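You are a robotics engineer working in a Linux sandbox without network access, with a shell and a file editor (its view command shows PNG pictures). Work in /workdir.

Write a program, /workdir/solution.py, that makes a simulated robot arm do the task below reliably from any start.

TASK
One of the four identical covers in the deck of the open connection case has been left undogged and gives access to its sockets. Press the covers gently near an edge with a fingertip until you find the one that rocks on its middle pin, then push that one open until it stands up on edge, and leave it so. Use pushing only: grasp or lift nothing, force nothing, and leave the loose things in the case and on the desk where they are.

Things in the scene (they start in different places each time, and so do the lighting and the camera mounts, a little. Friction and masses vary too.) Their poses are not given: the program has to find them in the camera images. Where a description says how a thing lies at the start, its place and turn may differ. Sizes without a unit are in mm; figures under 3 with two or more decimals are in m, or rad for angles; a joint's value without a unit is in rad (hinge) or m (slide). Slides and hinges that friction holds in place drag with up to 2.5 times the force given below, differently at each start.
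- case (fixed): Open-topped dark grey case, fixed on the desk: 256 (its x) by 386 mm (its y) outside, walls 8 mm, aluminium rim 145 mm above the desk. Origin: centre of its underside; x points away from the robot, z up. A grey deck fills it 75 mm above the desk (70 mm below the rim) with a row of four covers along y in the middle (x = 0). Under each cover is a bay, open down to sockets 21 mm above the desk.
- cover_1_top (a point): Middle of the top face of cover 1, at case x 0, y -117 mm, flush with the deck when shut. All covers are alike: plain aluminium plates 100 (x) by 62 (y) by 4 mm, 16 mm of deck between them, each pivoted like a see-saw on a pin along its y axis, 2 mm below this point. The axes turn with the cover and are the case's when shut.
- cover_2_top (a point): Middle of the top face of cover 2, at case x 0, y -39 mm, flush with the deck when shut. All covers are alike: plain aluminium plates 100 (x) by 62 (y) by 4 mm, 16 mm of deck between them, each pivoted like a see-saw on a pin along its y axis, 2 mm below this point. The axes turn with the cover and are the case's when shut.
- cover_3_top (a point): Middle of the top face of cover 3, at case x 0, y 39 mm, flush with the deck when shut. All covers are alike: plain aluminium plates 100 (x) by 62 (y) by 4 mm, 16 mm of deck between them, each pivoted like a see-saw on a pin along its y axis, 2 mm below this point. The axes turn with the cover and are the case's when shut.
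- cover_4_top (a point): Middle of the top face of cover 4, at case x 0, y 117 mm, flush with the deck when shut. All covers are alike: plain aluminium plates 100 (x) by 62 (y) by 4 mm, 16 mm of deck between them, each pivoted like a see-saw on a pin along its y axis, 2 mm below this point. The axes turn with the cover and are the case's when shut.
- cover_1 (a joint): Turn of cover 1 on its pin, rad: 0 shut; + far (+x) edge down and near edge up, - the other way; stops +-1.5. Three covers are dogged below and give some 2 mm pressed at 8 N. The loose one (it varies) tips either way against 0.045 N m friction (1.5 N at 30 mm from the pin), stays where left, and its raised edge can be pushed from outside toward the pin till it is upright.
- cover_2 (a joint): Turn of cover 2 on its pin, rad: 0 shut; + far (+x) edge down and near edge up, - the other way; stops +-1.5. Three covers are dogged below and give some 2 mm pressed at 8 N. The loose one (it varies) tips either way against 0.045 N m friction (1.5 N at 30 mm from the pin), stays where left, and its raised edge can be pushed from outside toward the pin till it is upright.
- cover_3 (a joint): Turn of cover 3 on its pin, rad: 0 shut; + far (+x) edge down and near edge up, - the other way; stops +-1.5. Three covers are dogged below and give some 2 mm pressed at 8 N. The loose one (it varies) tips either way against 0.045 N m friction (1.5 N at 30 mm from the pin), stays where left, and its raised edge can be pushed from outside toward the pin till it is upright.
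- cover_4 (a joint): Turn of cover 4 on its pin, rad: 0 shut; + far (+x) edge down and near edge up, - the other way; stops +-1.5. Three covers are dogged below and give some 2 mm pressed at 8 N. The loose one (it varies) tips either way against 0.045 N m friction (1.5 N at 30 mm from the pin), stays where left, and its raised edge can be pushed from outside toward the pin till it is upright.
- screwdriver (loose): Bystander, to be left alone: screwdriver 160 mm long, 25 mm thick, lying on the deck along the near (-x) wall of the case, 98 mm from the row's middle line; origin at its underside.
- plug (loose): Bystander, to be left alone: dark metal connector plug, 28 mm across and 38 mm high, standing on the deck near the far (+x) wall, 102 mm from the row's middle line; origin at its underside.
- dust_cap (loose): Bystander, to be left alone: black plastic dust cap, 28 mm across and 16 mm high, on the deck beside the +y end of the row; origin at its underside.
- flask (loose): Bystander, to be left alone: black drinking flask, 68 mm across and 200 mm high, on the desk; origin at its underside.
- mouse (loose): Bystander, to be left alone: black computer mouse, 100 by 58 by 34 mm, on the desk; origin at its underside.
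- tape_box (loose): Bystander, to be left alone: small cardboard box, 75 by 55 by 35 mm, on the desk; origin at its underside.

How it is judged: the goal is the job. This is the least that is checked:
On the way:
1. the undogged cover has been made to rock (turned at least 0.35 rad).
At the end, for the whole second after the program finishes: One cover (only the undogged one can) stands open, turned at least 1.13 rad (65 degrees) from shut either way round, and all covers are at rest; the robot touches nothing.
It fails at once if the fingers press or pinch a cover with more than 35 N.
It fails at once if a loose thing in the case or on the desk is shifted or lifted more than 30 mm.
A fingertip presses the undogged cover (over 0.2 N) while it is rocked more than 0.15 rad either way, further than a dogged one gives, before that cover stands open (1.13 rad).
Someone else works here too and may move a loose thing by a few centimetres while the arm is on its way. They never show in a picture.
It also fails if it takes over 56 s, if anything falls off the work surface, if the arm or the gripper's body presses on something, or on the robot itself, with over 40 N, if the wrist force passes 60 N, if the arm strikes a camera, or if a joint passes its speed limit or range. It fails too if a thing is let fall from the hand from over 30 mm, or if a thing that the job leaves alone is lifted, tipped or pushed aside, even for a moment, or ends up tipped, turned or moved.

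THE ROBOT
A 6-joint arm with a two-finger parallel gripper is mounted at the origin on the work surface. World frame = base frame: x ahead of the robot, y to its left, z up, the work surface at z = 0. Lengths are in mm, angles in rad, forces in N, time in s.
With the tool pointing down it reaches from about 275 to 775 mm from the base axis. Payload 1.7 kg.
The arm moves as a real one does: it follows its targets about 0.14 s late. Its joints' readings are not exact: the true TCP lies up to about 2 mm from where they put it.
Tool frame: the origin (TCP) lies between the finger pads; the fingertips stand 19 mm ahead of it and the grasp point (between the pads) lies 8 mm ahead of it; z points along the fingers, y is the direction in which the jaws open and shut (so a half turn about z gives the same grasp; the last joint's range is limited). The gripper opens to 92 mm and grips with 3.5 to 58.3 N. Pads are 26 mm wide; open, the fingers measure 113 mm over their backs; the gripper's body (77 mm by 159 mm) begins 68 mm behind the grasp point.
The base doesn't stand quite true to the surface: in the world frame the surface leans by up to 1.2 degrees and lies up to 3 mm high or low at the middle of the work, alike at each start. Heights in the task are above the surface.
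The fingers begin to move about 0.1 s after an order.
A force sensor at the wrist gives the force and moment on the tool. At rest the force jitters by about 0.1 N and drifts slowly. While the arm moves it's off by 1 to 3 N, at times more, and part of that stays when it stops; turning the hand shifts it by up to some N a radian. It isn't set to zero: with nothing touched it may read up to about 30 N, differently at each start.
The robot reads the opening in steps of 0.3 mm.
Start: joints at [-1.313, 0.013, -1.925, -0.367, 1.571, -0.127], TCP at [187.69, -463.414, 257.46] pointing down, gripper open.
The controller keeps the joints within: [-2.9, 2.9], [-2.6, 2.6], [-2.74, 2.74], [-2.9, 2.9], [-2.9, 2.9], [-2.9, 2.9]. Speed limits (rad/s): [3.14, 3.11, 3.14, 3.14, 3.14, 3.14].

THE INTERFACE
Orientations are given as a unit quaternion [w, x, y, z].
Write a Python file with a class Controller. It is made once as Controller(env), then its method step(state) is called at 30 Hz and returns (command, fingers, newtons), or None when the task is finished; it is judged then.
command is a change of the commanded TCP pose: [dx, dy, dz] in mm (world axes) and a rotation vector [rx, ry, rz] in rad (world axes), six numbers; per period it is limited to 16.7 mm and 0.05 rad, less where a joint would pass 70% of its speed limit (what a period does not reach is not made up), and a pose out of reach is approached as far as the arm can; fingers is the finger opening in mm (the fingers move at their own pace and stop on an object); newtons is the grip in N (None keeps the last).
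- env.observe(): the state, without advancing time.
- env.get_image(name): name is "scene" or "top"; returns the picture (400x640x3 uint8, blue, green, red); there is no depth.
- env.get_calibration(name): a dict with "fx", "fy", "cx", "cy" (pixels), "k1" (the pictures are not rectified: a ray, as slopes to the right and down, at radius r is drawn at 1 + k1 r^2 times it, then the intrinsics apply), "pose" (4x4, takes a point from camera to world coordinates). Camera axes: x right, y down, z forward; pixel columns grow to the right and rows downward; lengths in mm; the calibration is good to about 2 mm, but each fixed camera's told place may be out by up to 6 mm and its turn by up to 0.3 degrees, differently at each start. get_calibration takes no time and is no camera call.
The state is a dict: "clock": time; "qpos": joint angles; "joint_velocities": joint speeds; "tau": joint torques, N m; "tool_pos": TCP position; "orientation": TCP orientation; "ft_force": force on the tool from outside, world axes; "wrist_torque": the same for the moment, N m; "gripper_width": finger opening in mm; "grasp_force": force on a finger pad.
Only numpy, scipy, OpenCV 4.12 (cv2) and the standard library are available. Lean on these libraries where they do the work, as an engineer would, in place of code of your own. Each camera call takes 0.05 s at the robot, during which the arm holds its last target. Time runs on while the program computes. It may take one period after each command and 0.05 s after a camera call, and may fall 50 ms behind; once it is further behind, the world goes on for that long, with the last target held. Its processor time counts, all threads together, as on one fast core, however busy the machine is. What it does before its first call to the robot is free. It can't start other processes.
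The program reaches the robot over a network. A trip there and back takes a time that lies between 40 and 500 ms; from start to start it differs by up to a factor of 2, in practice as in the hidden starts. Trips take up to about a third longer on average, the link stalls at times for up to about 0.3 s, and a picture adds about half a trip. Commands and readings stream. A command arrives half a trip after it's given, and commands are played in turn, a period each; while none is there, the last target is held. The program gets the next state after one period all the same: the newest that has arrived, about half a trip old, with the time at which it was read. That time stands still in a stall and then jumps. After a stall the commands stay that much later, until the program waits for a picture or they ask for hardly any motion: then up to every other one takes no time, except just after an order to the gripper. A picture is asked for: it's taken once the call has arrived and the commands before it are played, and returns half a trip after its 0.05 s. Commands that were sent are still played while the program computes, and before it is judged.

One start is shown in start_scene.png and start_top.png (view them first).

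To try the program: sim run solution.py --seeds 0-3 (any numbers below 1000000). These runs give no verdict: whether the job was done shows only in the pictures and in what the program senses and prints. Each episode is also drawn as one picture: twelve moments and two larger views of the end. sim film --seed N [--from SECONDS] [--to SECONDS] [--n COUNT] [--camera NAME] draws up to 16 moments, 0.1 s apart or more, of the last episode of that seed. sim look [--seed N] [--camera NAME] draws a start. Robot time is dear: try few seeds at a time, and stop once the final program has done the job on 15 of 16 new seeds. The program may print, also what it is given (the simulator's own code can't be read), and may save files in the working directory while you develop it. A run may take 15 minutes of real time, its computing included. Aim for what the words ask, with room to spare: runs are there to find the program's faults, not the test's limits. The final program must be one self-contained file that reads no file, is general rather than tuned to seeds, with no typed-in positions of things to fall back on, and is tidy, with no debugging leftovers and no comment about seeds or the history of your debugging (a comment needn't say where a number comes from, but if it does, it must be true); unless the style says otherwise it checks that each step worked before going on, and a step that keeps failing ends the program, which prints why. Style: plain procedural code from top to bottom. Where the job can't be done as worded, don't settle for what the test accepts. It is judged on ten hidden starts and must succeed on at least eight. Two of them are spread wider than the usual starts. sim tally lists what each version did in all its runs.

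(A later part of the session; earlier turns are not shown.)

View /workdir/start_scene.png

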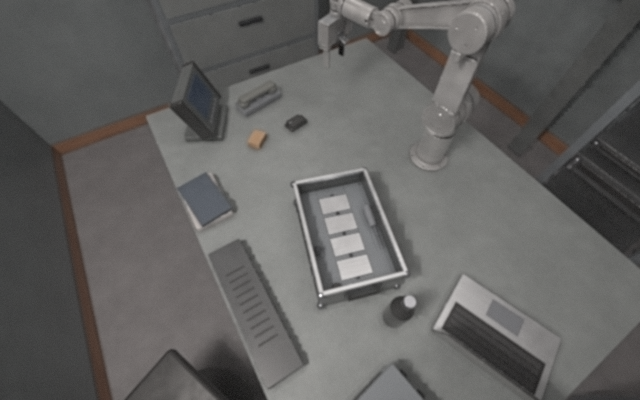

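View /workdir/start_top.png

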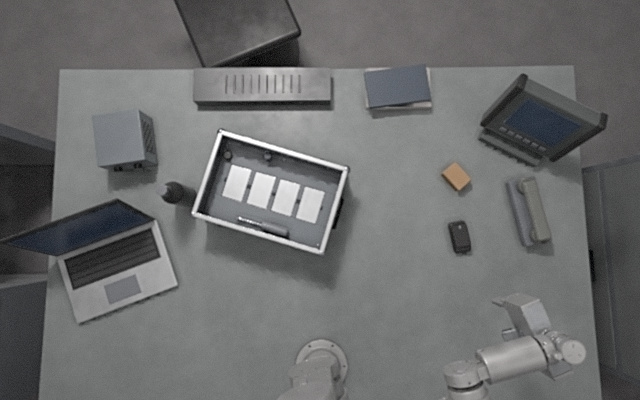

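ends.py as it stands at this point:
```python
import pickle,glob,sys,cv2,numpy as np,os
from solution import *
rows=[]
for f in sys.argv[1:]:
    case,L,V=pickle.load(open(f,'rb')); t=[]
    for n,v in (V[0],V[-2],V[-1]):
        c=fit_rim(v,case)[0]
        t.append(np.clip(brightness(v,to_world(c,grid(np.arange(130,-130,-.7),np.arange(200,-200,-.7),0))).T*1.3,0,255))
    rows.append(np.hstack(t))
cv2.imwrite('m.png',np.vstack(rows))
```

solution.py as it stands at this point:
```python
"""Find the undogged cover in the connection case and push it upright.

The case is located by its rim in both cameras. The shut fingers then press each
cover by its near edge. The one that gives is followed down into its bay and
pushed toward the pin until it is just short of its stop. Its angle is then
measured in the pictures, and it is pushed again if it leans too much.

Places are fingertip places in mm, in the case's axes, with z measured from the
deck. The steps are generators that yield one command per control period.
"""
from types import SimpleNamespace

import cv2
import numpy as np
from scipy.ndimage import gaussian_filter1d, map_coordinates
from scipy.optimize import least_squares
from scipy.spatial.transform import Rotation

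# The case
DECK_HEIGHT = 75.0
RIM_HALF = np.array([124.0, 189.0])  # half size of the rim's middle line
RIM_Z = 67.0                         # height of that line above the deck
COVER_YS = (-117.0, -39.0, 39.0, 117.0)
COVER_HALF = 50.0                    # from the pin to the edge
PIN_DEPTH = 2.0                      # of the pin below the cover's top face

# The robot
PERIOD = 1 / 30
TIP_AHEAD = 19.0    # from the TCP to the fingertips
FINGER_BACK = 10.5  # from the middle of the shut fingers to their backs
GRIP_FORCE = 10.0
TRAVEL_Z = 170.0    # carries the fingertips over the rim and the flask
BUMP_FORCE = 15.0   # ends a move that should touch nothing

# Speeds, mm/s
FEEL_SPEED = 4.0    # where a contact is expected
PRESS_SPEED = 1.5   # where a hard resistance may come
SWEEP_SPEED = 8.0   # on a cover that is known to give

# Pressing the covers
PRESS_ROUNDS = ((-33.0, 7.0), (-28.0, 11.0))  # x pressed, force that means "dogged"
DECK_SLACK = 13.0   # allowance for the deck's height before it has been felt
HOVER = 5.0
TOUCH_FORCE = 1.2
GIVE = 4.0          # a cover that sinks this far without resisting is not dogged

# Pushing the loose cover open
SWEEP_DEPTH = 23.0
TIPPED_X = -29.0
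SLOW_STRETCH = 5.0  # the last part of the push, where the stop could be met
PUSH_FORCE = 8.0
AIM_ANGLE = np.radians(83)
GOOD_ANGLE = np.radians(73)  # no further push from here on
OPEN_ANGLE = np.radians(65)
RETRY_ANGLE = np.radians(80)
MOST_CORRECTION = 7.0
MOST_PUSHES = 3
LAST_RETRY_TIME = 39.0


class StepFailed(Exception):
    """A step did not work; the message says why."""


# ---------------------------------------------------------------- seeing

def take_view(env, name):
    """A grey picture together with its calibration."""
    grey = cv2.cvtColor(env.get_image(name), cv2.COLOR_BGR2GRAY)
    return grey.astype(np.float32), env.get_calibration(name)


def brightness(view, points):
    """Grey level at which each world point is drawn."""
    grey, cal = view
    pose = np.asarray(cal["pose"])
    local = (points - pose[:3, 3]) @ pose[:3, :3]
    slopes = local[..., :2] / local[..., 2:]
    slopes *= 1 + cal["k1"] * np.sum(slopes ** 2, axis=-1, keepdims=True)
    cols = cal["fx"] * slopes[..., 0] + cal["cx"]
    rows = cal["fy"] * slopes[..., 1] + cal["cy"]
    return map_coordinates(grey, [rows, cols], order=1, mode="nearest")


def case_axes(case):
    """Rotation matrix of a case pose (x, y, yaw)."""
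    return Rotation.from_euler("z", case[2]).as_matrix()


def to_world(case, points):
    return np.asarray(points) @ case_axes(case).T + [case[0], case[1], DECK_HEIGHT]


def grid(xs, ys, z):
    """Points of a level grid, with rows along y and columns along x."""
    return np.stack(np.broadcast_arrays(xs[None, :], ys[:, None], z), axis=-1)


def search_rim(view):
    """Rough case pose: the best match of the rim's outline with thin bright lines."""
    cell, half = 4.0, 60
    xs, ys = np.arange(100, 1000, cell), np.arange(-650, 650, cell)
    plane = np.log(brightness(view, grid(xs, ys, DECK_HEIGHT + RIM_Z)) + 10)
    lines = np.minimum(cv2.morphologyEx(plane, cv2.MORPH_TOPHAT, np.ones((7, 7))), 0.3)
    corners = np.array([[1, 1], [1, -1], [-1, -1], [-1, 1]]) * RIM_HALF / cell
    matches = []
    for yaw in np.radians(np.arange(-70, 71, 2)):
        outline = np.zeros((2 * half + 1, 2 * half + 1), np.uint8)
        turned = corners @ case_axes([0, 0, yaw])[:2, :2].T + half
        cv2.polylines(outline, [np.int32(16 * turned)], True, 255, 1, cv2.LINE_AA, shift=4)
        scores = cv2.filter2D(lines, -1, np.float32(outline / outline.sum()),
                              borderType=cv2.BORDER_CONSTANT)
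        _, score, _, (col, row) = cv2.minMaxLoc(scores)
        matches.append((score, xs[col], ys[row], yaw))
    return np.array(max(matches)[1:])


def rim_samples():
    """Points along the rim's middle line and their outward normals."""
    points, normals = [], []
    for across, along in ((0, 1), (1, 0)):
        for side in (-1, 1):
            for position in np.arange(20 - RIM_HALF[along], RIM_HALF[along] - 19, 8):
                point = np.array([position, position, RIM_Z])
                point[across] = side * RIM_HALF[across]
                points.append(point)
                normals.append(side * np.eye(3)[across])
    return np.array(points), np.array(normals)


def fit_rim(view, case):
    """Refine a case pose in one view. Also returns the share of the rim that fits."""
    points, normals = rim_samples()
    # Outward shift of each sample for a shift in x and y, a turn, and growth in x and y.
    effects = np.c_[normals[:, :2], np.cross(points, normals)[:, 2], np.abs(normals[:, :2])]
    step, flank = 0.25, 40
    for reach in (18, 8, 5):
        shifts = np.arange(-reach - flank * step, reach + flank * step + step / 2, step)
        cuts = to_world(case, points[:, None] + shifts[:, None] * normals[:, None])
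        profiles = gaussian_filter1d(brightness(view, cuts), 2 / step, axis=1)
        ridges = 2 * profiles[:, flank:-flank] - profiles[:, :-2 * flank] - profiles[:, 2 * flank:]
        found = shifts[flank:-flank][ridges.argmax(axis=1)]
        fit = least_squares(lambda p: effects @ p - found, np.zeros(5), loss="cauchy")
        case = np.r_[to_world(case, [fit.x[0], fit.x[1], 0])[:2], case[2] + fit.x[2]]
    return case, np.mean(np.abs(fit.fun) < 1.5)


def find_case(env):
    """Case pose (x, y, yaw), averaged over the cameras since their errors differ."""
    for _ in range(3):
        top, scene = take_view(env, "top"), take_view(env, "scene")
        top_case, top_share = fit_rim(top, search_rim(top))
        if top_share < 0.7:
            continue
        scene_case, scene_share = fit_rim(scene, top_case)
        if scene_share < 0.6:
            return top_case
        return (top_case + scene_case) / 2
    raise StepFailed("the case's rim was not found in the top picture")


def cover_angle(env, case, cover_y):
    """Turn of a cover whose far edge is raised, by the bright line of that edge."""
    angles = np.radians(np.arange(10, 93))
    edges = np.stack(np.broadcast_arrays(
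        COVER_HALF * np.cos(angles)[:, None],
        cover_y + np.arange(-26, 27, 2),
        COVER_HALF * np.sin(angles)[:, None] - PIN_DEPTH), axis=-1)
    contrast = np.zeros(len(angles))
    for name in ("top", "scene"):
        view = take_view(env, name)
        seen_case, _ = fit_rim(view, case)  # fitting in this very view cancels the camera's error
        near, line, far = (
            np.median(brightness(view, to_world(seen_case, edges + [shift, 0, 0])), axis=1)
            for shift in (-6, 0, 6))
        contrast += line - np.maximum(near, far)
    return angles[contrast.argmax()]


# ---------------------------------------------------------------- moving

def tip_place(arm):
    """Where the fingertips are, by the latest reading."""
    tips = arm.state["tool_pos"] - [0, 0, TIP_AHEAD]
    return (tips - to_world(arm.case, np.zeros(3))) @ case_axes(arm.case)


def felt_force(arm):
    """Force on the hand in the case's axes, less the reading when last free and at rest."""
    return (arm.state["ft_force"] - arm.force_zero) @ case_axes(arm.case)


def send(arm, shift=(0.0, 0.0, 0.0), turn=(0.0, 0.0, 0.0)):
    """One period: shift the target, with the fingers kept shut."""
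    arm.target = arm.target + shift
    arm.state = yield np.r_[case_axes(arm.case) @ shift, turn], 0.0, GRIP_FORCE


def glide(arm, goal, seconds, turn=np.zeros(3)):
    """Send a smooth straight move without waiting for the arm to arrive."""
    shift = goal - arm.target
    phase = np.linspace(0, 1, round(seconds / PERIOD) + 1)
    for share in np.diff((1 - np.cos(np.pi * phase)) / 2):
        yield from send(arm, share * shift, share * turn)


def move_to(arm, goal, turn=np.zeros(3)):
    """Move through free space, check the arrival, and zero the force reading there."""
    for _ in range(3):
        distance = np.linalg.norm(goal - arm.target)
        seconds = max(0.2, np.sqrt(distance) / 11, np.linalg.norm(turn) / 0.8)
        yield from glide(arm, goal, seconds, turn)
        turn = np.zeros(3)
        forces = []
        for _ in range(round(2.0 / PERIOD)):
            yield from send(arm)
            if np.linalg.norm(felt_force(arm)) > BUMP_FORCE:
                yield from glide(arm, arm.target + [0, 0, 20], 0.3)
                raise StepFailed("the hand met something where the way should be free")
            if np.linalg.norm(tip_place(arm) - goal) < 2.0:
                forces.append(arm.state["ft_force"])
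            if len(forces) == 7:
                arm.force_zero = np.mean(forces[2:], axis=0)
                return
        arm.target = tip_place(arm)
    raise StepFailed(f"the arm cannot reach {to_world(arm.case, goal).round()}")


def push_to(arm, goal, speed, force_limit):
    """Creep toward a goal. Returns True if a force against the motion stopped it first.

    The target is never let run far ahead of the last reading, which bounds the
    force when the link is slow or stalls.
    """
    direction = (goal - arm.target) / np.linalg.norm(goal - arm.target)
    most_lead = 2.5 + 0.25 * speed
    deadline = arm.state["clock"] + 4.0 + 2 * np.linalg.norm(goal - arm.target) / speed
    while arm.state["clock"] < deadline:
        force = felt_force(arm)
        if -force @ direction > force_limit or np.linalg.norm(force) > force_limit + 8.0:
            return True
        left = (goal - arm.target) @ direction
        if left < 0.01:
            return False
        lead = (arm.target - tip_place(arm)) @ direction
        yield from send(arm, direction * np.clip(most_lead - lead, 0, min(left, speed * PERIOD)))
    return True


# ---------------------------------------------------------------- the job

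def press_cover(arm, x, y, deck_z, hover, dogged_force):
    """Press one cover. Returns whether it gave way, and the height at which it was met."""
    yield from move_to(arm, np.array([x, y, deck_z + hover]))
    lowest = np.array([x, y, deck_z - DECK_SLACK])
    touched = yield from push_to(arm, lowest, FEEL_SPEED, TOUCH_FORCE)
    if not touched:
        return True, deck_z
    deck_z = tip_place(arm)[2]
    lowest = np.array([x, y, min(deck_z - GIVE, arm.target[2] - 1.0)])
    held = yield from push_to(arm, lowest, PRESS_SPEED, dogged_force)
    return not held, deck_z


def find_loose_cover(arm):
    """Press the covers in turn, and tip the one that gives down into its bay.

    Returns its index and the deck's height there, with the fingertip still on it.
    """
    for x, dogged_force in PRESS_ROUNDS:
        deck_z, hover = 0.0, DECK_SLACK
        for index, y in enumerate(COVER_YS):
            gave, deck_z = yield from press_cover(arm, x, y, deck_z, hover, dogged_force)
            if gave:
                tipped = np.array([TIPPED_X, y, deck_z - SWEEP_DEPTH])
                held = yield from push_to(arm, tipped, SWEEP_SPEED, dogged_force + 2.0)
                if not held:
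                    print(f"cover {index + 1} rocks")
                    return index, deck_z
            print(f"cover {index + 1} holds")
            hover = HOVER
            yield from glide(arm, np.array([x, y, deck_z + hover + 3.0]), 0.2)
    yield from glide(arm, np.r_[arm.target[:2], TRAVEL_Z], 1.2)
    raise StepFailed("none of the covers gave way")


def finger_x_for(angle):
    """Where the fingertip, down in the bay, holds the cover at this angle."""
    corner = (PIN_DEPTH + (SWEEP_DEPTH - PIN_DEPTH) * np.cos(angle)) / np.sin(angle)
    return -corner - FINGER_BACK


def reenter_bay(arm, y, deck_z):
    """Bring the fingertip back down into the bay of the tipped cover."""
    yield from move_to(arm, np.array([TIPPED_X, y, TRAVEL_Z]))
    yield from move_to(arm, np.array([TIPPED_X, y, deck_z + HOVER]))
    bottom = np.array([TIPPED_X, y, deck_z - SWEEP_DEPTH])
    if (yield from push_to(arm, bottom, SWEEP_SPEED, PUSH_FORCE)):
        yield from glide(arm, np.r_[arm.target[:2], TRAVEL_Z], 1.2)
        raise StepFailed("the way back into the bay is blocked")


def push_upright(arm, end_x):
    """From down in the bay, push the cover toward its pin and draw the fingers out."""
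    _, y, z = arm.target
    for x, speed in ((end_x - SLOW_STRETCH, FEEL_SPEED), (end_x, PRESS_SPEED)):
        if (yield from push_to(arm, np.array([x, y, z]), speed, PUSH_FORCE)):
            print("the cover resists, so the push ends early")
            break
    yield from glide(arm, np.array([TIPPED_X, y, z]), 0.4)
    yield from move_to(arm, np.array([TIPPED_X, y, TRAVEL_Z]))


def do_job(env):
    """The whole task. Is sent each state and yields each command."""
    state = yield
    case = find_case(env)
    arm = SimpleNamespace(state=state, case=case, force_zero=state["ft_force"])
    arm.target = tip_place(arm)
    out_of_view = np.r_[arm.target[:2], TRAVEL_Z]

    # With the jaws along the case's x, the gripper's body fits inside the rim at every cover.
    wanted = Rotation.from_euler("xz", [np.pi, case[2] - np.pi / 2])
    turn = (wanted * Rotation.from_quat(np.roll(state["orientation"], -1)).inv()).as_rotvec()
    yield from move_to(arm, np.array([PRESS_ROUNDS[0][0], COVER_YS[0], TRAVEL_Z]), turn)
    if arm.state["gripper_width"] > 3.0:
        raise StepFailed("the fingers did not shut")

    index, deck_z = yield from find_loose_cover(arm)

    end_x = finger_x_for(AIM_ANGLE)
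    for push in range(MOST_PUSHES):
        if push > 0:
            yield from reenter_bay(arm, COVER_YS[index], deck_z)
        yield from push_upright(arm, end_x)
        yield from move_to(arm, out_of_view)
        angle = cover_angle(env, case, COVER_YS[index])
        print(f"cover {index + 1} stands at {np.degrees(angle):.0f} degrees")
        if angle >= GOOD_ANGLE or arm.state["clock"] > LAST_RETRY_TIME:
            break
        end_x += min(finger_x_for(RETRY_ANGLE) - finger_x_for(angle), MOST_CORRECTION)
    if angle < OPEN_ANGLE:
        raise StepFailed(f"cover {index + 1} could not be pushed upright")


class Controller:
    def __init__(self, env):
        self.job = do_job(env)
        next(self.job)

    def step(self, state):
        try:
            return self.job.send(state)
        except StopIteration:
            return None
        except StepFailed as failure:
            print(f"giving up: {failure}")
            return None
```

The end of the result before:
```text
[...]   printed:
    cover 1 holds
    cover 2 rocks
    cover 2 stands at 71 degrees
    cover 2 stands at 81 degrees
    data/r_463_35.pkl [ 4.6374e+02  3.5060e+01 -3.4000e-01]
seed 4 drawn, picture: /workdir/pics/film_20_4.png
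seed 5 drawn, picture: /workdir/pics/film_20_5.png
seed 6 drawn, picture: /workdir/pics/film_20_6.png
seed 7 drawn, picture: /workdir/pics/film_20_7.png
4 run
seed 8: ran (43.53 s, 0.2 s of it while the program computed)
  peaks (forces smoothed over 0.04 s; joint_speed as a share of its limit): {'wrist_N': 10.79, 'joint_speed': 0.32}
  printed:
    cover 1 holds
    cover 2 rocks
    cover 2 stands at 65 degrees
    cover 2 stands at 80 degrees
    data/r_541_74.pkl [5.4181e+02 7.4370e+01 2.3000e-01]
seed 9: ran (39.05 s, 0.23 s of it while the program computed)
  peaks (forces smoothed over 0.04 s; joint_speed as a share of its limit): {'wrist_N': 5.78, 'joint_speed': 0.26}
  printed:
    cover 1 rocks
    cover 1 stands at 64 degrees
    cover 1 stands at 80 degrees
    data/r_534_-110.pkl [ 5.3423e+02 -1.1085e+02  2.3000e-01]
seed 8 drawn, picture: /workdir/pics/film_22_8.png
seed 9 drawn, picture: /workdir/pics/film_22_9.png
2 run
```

```bash
cd /workdir; python3 ends.py data/r_* 2>/dev/null; python3 - <<'E'
import pickle,glob,numpy as np,cv2
t=[]
for f in sorted(glob.glob('old/r_*')+glob.glob('data/r_*')):
    case,L,V=pickle.load(open(f,'rb'))
    t.append(np.clip(128+2*(V[-2][1][0]-V[0][1][0]),0,255).astype(np.uint8)[60:330,80:560])
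    print(f,'q6max',L[:,15].max().round(2),'maxF',np.abs(L[:,7:10]).max(0).round(1), 'stall',np.diff(L[:,0]).max().round(2))
t+= [t[0]*0]*(-len(t)%4)
cv2.imwrite('z.png',np.vstack([np.hstack(t[i:i+4]) for i in range(0,len(t),4)]))
E
```

View /workdir/m.png

View /workdir/z.png

```text
data/r_463_35.pkl q6max 1.78 maxF [7.6 3.3 9. ] stall 0.35
data/r_485_129.pkl q6max 1.85 maxF [7.8 2.6 9.4] stall 0.2
data/r_534_-110.pkl q6max 0.84 maxF [5.4 3.  4.9] stall 0.34
data/r_541_74.pkl q6max 1.28 maxF [6.9 2.2 8.2] stall 0.33
data/r_551_-147.pkl q6max 1.12 maxF [6.1 3.3 6.2] stall 0.26
data/r_561_56.pkl q6max 2.27 maxF [6.8 3.4 8.6] stall 0.52
old/r_490_146.pkl q6max 1.79 maxF [20.7  3.8 13.6] stall 0.14
old/r_530_-129.pkl q6max 1.09 maxF [26.4  5.4 16.1] stall 0.22
old/r_594_-40.pkl q6max 1.14 maxF [22.1  4.  12. ] stall 0.18
old/r_642_-102.pkl q6max 1.22 maxF [20.7  2.7  9. ] stall 0.11
```

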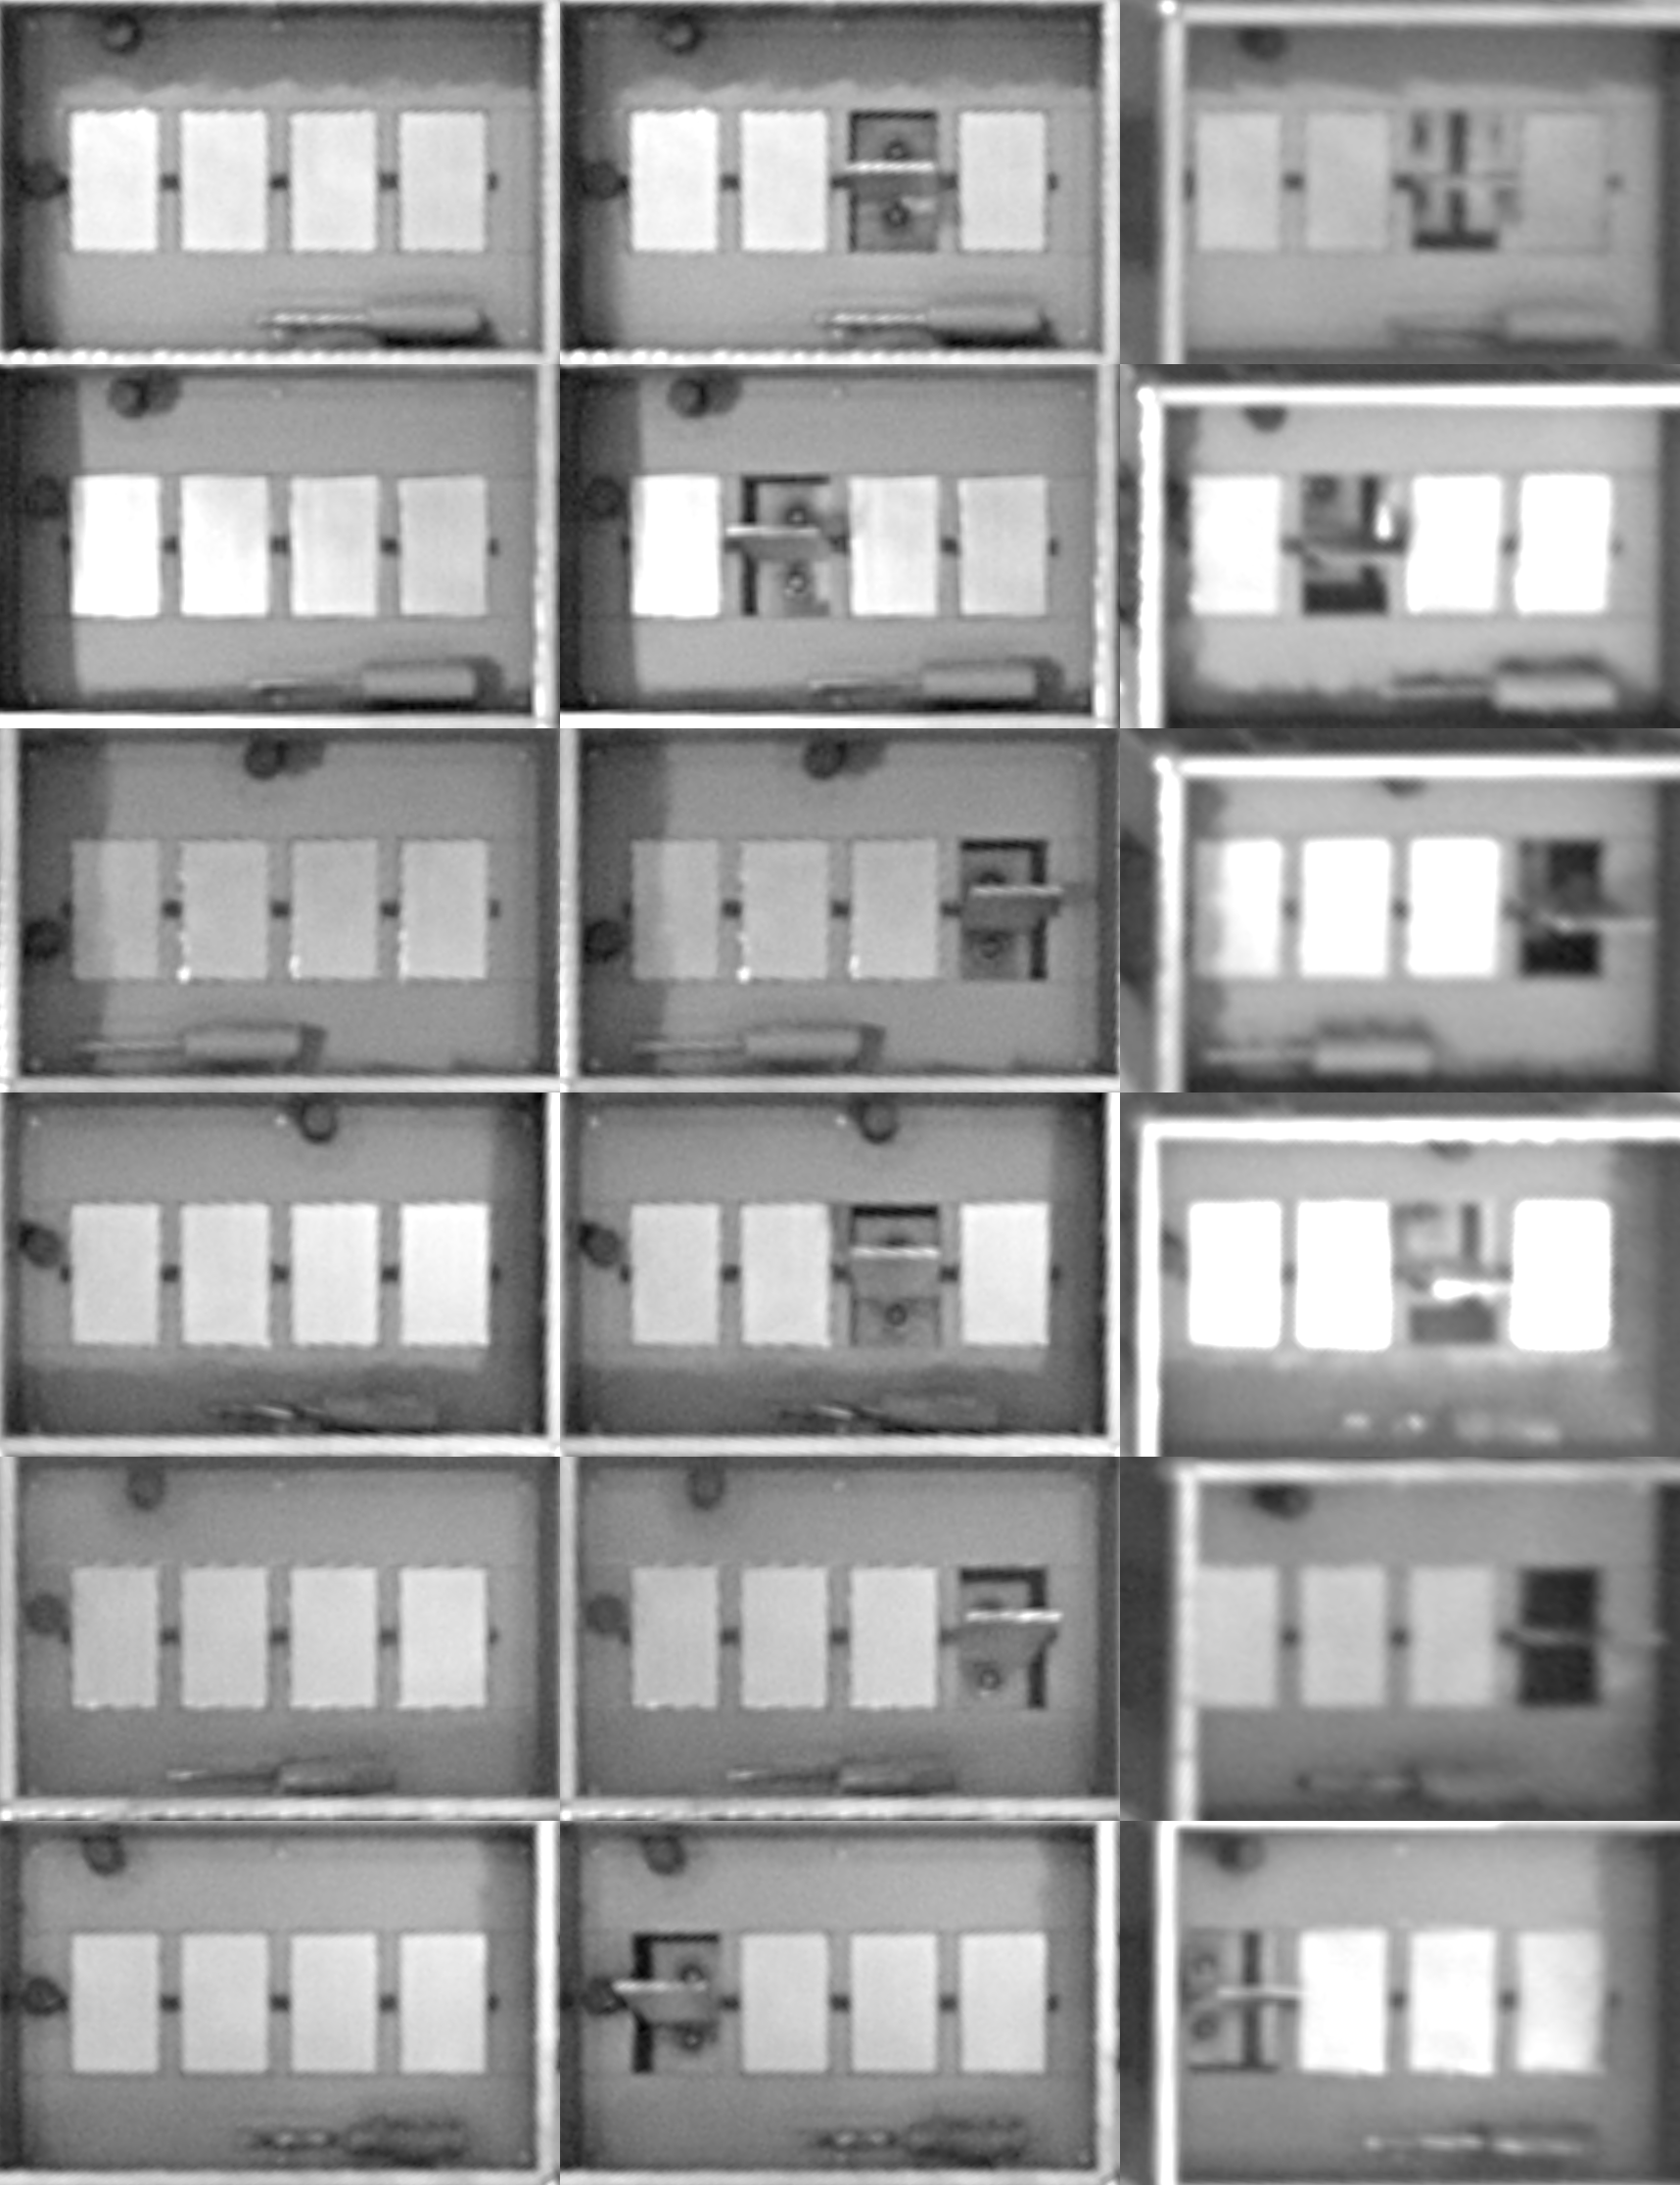

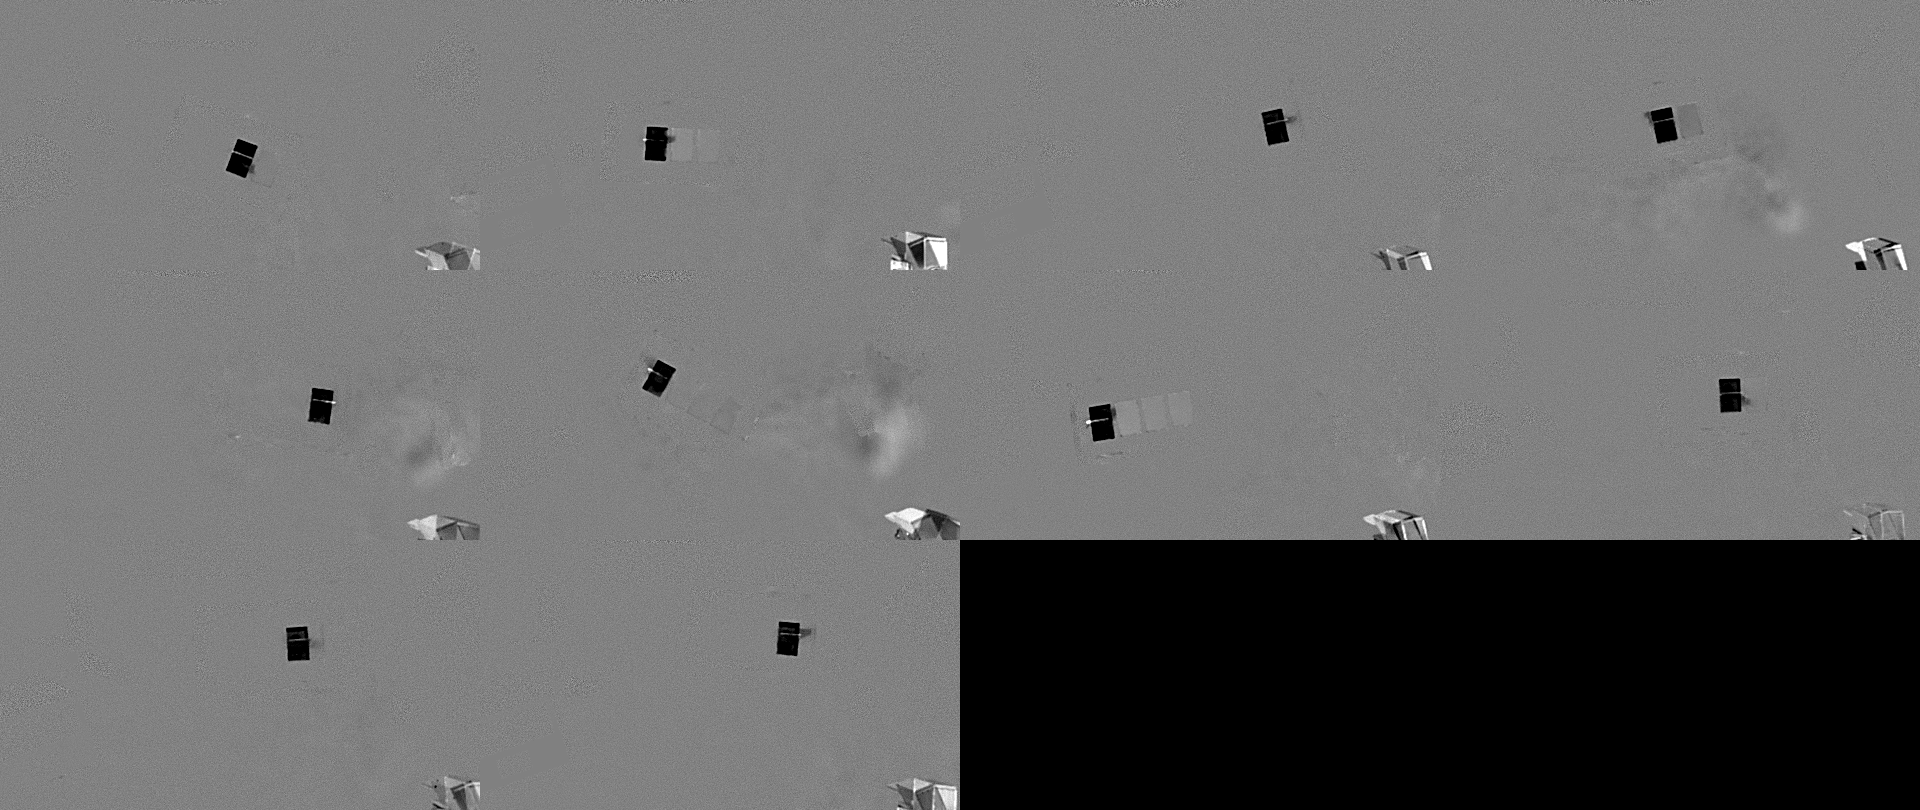

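```bash
cd /workdir; cat > ed2.py <<'E'
s=open('solution.py').read()
def rep(a,b,new):
    global s
    i=s.index(a); j=s.index(b,i); s=s[:i]+new+s[j:]
def sub(a,b):
    global s
    assert s.count(a)==1,a; s=s.replace(a,b)
rep('def reenter_bay','def do_job','''def push_upright(arm, end_x):
    """From down in the bay, push the cover toward its pin and draw the fingers out."""
    _, y, z = arm.target
    for x, speed in ((end_x - SLOW_STRETCH, SWEEP_SPEED), (end_x, PRESS_SPEED)):
        if (yield from push_to(arm, np.array([x, y, z]), speed, PUSH_FORCE)):
            print("the cover resists, so the push ends early")
            break
    yield from glide(arm, np.array([TIPPED_X, y, z]), 0.4)
    yield from rise(arm)


''')
sub('''def move_to(''','''def rise(arm):
    """Go straight up to the travelling height."""
    yield from glide(arm, np.r_[arm.target[:2], TRAVEL_Z], 1.1)


def move_to(''')
sub('''    yield from glide(arm, np.r_[arm.target[:2], TRAVEL_Z], 1.2)
''','''    yield from rise(arm)
''')
rep('    index, deck_z = yield from find_loose','        yield from push_upright','''    index = yield from find_loose_cover(arm)
    in_bay = arm.target

    end_x = finger_x_for(AIM_ANGLE)
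    for push in range(MOST_PUSHES):
        if push > 0:
            yield from move_to(arm, np.r_[in_bay[:2], TRAVEL_Z])
            yield from move_to(arm, in_bay)
''')
sub("return index, deck_z","return index")
sub("Returns its index and the deck's height there, with the fingertip still on it.","Returns its index, with the fingertip still on it.")
rep('    The target is never let','    """\n    direction','''    The target waits while the link stalls and never runs far ahead of the last
    reading, which bounds the force of a contact that is reported late.
''')
rep('    while arm.state["clock"] < deadline','        force =','''    last_clock = -np.inf
    while arm.state["clock"] < deadline:
''')
rep('        lead = (arm','    return True\n\n\n','''        lead = (arm.target - tip_place(arm)) @ direction
        stride = min(left, speed * PERIOD) if arm.state["clock"] > last_clock else 0.0
        last_clock = arm.state["clock"]
        yield from send(arm, direction * np.clip(most_lead - lead, 0, stride))
''')
sub("AIM_ANGLE = np.radians(83)","AIM_ANGLE = np.radians(85)   # the arm's give leaves the cover a few degrees short of this")
sub("SLOW_STRETCH = 5.0 ","SLOW_STRETCH = 6.0 ")
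sub("LAST_RETRY_TIME = 39.0","LAST_RETRY_TIME = 38.0       # a further push must fit in the time limit")
open('solution.py','w').write(s)
E
python3 ed2.py; mv data/r_* old/; cat solution.py tail.py > dbg.py; (cat dbg.py; echo "AIM_ANGLE=np.radians(99)") > dbg2.py;  (cat dbg.py; echo "AIM_ANGLE=np.radians(72)") > dbg3.py; sim run dbg2.py --seeds 3; sim run dbg3.py --seeds 4
```

```text
seed 3: ran (25.72 s, 0.19 s of it while the program computed)
  peaks (forces smoothed over 0.04 s; joint_speed as a share of its limit): {'wrist_N': 11.33, 'joint_speed': 0.3}
  printed:
    cover 1 holds
    cover 2 rocks
    the cover resists, so the push ends early
    cover 2 stands at 86 degrees
    data/r_530_-129.pkl [ 5.3016e+02 -1.2996e+02  5.0000e-02]
seed 3 drawn, picture: /workdir/pics/film_23_3.png
1 run
seed 4: ran (48.64 s, 0.17 s of it while the program computed)
  peaks (forces smoothed over 0.04 s; joint_speed as a share of its limit): {'wrist_N': 11.18, 'joint_speed': 0.5}
  printed:
    cover 1 holds
    cover 2 holds
    cover 3 holds
    cover 4 rocks
    cover 4 stands at 59 degrees
    cover 4 stands at 75 degrees
    data/r_561_56.pkl [ 5.612e+02  5.680e+01 -5.200e-01]
seed 4 drawn, picture: /workdir/pics/film_24_4.png
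1 run
```

```bash
cd /workdir; sed -i 's/LAST_RETRY_TIME = 38.0/LAST_RETRY_TIME = 40.0/' solution.py; sed -n '1,62p;165,400p' solution.py; sim run solution.py --seeds 100-107
```

```text
"""Find the undogged cover in the connection case and push it upright.

The case is located by its rim in both cameras. The shut fingers then press each
cover by its near edge. The one that gives is followed down into its bay and
pushed toward the pin until it is just short of its stop. Its angle is then
measured in the pictures, and it is pushed again if it leans too much.

Places are fingertip places in mm, in the case's axes, with z measured from the
deck. The steps are generators that yield one command per control period.
"""
from types import SimpleNamespace

import cv2
import numpy as np
from scipy.ndimage import gaussian_filter1d, map_coordinates
from scipy.optimize import least_squares
from scipy.spatial.transform import Rotation

# The case
DECK_HEIGHT = 75.0
RIM_HALF = np.array([124.0, 189.0])  # half size of the rim's middle line
RIM_Z = 67.0                         # height of that line above the deck
COVER_YS = (-117.0, -39.0, 39.0, 117.0)
COVER_HALF = 50.0                    # from the pin to the edge
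PIN_DEPTH = 2.0                      # of the pin below the cover's top face

# The robot
PERIOD = 1 / 30
TIP_AHEAD = 19.0    # from the TCP to the fingertips
FINGER_BACK = 10.5  # from the middle of the shut fingers to their backs
GRIP_FORCE = 10.0
TRAVEL_Z = 170.0    # carries the fingertips over the rim and the flask
BUMP_FORCE = 15.0   # ends a move that should touch nothing

# Speeds, mm/s
FEEL_SPEED = 4.0    # where a contact is expected
PRESS_SPEED = 1.5   # where a hard resistance may come
SWEEP_SPEED = 8.0   # on a cover that is known to give

# Pressing the covers
PRESS_ROUNDS = ((-33.0, 7.0), (-28.0, 11.0))  # x pressed, force that means "dogged"
DECK_SLACK = 13.0   # allowance for the deck's height before it has been felt
HOVER = 5.0
TOUCH_FORCE = 1.2
GIVE = 4.0          # a cover that sinks this far without resisting is not dogged

# Pushing the loose cover open
SWEEP_DEPTH = 23.0
TIPPED_X = -29.0
SLOW_STRETCH = 6.0  # the last part of the push, where the stop could be met
PUSH_FORCE = 8.0
AIM_ANGLE = np.radians(85)   # the arm's give leaves the cover a few degrees short of this
GOOD_ANGLE = np.radians(73)  # no further push from here on
OPEN_ANGLE = np.radians(65)
RETRY_ANGLE = np.radians(80)
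MOST_CORRECTION = 7.0
MOST_PUSHES = 3
LAST_RETRY_TIME = 40.0       # a further push must fit in the time limit


class StepFailed(Exception):
    """A step did not work; the message says why."""
    edges = np.stack(np.broadcast_arrays(
        COVER_HALF * np.cos(angles)[:, None],
        cover_y + np.arange(-26, 27, 2),
        COVER_HALF * np.sin(angles)[:, None] - PIN_DEPTH), axis=-1)
    contrast = np.zeros(len(angles))
    for name in ("top", "scene"):
        view = take_view(env, name)
        seen_case, _ = fit_rim(view, case)  # fitting in this very view cancels the camera's error
        near, line, far = (
            np.median(brightness(view, to_world(seen_case, edges + [shift, 0, 0])), axis=1)
            for shift in (-6, 0, 6))
        contrast += line - np.maximum(near, far)
    return angles[contrast.argmax()]


# ---------------------------------------------------------------- moving

def tip_place(arm):
    """Where the fingertips are, by the latest reading."""
    tips = arm.state["tool_pos"] - [0, 0, TIP_AHEAD]
    return (tips - to_world(arm.case, np.zeros(3))) @ case_axes(arm.case)


def felt_force(arm):
    """Force on the hand in the case's axes, less the reading when last free and at rest."""
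    return (arm.state["ft_force"] - arm.force_zero) @ case_axes(arm.case)


def send(arm, shift=(0.0, 0.0, 0.0), turn=(0.0, 0.0, 0.0)):
    """One period: shift the target, with the fingers kept shut."""
    arm.target = arm.target + shift
    arm.state = yield np.r_[case_axes(arm.case) @ shift, turn], 0.0, GRIP_FORCE


def glide(arm, goal, seconds, turn=np.zeros(3)):
    """Send a smooth straight move without waiting for the arm to arrive."""
    shift = goal - arm.target
    phase = np.linspace(0, 1, round(seconds / PERIOD) + 1)
    for share in np.diff((1 - np.cos(np.pi * phase)) / 2):
        yield from send(arm, share * shift, share * turn)


def rise(arm):
    """Go straight up to the travelling height."""
    yield from glide(arm, np.r_[arm.target[:2], TRAVEL_Z], 1.1)


def move_to(arm, goal, turn=np.zeros(3)):
    """Move through free space, check the arrival, and zero the force reading there."""
    for _ in range(3):
        distance = np.linalg.norm(goal - arm.target)
        seconds = max(0.2, np.sqrt(distance) / 11, np.linalg.norm(turn) / 0.8)
        yield from glide(arm, goal, seconds, turn)
        turn = np.zeros(3)
        forces = []
        for _ in range(round(2.0 / PERIOD)):
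            yield from send(arm)
            if np.linalg.norm(felt_force(arm)) > BUMP_FORCE:
                yield from glide(arm, arm.target + [0, 0, 20], 0.3)
                raise StepFailed("the hand met something where the way should be free")
            if np.linalg.norm(tip_place(arm) - goal) < 2.0:
                forces.append(arm.state["ft_force"])
            if len(forces) == 7:
                arm.force_zero = np.mean(forces[2:], axis=0)
                return
        arm.target = tip_place(arm)
    raise StepFailed(f"the arm cannot reach {to_world(arm.case, goal).round()}")


def push_to(arm, goal, speed, force_limit):
    """Creep toward a goal. Returns True if a force against the motion stopped it first.

    The target waits while the link stalls and never runs far ahead of the last
    reading, which bounds the force of a contact that is reported late.
    """
    direction = (goal - arm.target) / np.linalg.norm(goal - arm.target)
    most_lead = 2.5 + 0.25 * speed
    deadline = arm.state["clock"] + 4.0 + 2 * np.linalg.norm(goal - arm.target) / speed
    last_clock = -np.inf
    while arm.state["clock"] < deadline:
        force = felt_force(arm)
        if -force @ direction > force_limit or np.linalg.norm(force) > force_limit + 8.0:
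            return True
        left = (goal - arm.target) @ direction
        if left < 0.01:
            return False
        lead = (arm.target - tip_place(arm)) @ direction
        stride = min(left, speed * PERIOD) if arm.state["clock"] > last_clock else 0.0
        last_clock = arm.state["clock"]
        yield from send(arm, direction * np.clip(most_lead - lead, 0, stride))
    return True


# ---------------------------------------------------------------- the job

def press_cover(arm, x, y, deck_z, hover, dogged_force):
    """Press one cover. Returns whether it gave way, and the height at which it was met."""
    yield from move_to(arm, np.array([x, y, deck_z + hover]))
    lowest = np.array([x, y, deck_z - DECK_SLACK])
    touched = yield from push_to(arm, lowest, FEEL_SPEED, TOUCH_FORCE)
    if not touched:
        return True, deck_z
    deck_z = tip_place(arm)[2]
    lowest = np.array([x, y, min(deck_z - GIVE, arm.target[2] - 1.0)])
    held = yield from push_to(arm, lowest, PRESS_SPEED, dogged_force)
    return not held, deck_z


def find_loose_cover(arm):
    """Press the covers in turn, and tip the one that gives down into its bay.

    Returns its index, with the fingertip still on it.
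    """
    for x, dogged_force in PRESS_ROUNDS:
        deck_z, hover = 0.0, DECK_SLACK
        for index, y in enumerate(COVER_YS):
            gave, deck_z = yield from press_cover(arm, x, y, deck_z, hover, dogged_force)
            if gave:
                tipped = np.array([TIPPED_X, y, deck_z - SWEEP_DEPTH])
                held = yield from push_to(arm, tipped, SWEEP_SPEED, dogged_force + 2.0)
                if not held:
                    print(f"cover {index + 1} rocks")
                    return index
            print(f"cover {index + 1} holds")
            hover = HOVER
            yield from glide(arm, np.array([x, y, deck_z + hover + 3.0]), 0.2)
    yield from rise(arm)
    raise StepFailed("none of the covers gave way")


def finger_x_for(angle):
    """Where the fingertip, down in the bay, holds the cover at this angle."""
    corner = (PIN_DEPTH + (SWEEP_DEPTH - PIN_DEPTH) * np.cos(angle)) / np.sin(angle)
    return -corner - FINGER_BACK


def push_upright(arm, end_x):
    """From down in the bay, push the cover toward its pin and draw the fingers out."""
    _, y, z = arm.target
    for x, speed in ((end_x - SLOW_STRETCH, SWEEP_SPEED), (end_x, PRESS_SPEED)):
        if (yield from push_to(arm, np.array([x, y, z]), speed, PUSH_FORCE)):
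            print("the cover resists, so the push ends early")
            break
    yield from glide(arm, np.array([TIPPED_X, y, z]), 0.4)
    yield from rise(arm)


def do_job(env):
    """The whole task. Is sent each state and yields each command."""
    state = yield
    case = find_case(env)
    arm = SimpleNamespace(state=state, case=case, force_zero=state["ft_force"])
    arm.target = tip_place(arm)
    out_of_view = np.r_[arm.target[:2], TRAVEL_Z]

    # With the jaws along the case's x, the gripper's body fits inside the rim at every cover.
    wanted = Rotation.from_euler("xz", [np.pi, case[2] - np.pi / 2])
    turn = (wanted * Rotation.from_quat(np.roll(state["orientation"], -1)).inv()).as_rotvec()
    yield from move_to(arm, np.array([PRESS_ROUNDS[0][0], COVER_YS[0], TRAVEL_Z]), turn)
    if arm.state["gripper_width"] > 3.0:
        raise StepFailed("the fingers did not shut")

    index = yield from find_loose_cover(arm)
    in_bay = arm.target

    end_x = finger_x_for(AIM_ANGLE)
    for push in range(MOST_PUSHES):
        if push > 0:
            yield from move_to(arm, np.r_[in_bay[:2], TRAVEL_Z])
            yield from move_to(arm, in_bay)
        yield from push_upright(arm, end_x)
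        yield from move_to(arm, out_of_view)
        angle = cover_angle(env, case, COVER_YS[index])
        print(f"cover {index + 1} stands at {np.degrees(angle):.0f} degrees")
        if angle >= GOOD_ANGLE or arm.state["clock"] > LAST_RETRY_TIME:
            break
        end_x += min(finger_x_for(RETRY_ANGLE) - finger_x_for(angle), MOST_CORRECTION)
    if angle < OPEN_ANGLE:
        raise StepFailed(f"cover {index + 1} could not be pushed upright")


class Controller:
    def __init__(self, env):
        self.job = do_job(env)
        next(self.job)

    def step(self, state):
        try:
            return self.job.send(state)
        except StopIteration:
            return None
        except StepFailed as failure:
            print(f"giving up: {failure}")
            return None
seed 100: ran (48.83 s, 0.18 s of it while the program computed)
  peaks (forces smoothed over 0.04 s; joint_speed as a share of its limit): {'wrist_N': 11.67, 'joint_speed': 0.4}
  printed:
    cover 1 holds
    cover 2 rocks
    the cover resists, so the push ends early
    cover 2 stands at 70 degrees
    the cover resists, so the push ends early
    cover 2 stands at 87 degrees
seed 101: ran (22.2 s, 0.11 s of it while the program computed)
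  peaks (forces smoothed over 0.04 s; joint_speed as a share of its limit): {'wrist_N': 11.57, 'joint_speed': 0.35}
  printed:
    cover 1 rocks
    the cover resists, so the push ends early
    cover 1 stands at 88 degrees
seed 102: ran (46.61 s, 0.15 s of it while the program computed)
  peaks (forces smoothed over 0.04 s; joint_speed as a share of its limit): {'wrist_N': 14.21, 'joint_speed': 0.42}
  printed:
    cover 1 holds
    cover 2 rocks
    the cover resists, so the push ends early
    cover 2 stands at 70 degrees
    the cover resists, so the push ends early
    cover 2 stands at 86 degrees
seed 103: ran (23.11 s, 0.13 s of it while the program computed)
  peaks (forces smoothed over 0.04 s; joint_speed as a share of its limit): {'wrist_N': 6.75, 'joint_speed': 0.33}
  printed:
    cover 1 rocks
    cover 1 stands at 79 degrees
seed 104: ran (29.66 s, 0.19 s of it while the program computed)
  peaks (forces smoothed over 0.04 s; joint_speed as a share of its limit): {'wrist_N': 10.65, 'joint_speed': 0.36}
  printed:
    cover 1 holds
    cover 2 holds
    cover 3 rocks
    cover 3 stands at 73 degrees
seed 105: ran (29.61 s, 0.22 s of it while the program computed)
  peaks (forces smoothed over 0.04 s; joint_speed as a share of its limit): {'wrist_N': 11.98, 'joint_speed': 0.46}
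  printed:
    cover 1 holds
    cover 2 holds
    cover 3 rocks
    cover 3 stands at 85 degrees
seed 106: ran (29.94 s, 0.22 s of it while the program computed)
  peaks (forces smoothed over 0.04 s; joint_speed as a share of its limit): {'wrist_N': 11.19, 'joint_speed': 0.3}
  printed:
    cover 1 holds
    cover 2 holds
    cover 3 rocks
    cover 3 stands at 75 degrees
seed 107: ran (26.52 s, 0.13 s of it while the program computed)
  peaks (forces smoothed over 0.04 s; joint_speed as a share of its limit): {'wrist_N': 11.52, 'joint_speed': 0.37}
  printed:
    cover 1 holds
    cover 2 rocks
    cover 2 stands at 86 degrees
seed 100 drawn, picture: /workdir/pics/film_32_100.png
seed 101 drawn, picture: /workdir/pics/film_32_101.png
seed 102 drawn, picture: /workdir/pics/film_32_102.png
seed 103 drawn, picture: /workdir/pics/film_32_103.png
seed 104 drawn, picture: /workdir/pics/film_32_104.png
seed 105 drawn, picture: /workdir/pics/film_32_105.png
seed 106 drawn, picture: /workdir/pics/film_32_106.png
seed 107 drawn, picture: /workdir/pics/film_32_107.png
8 run
```

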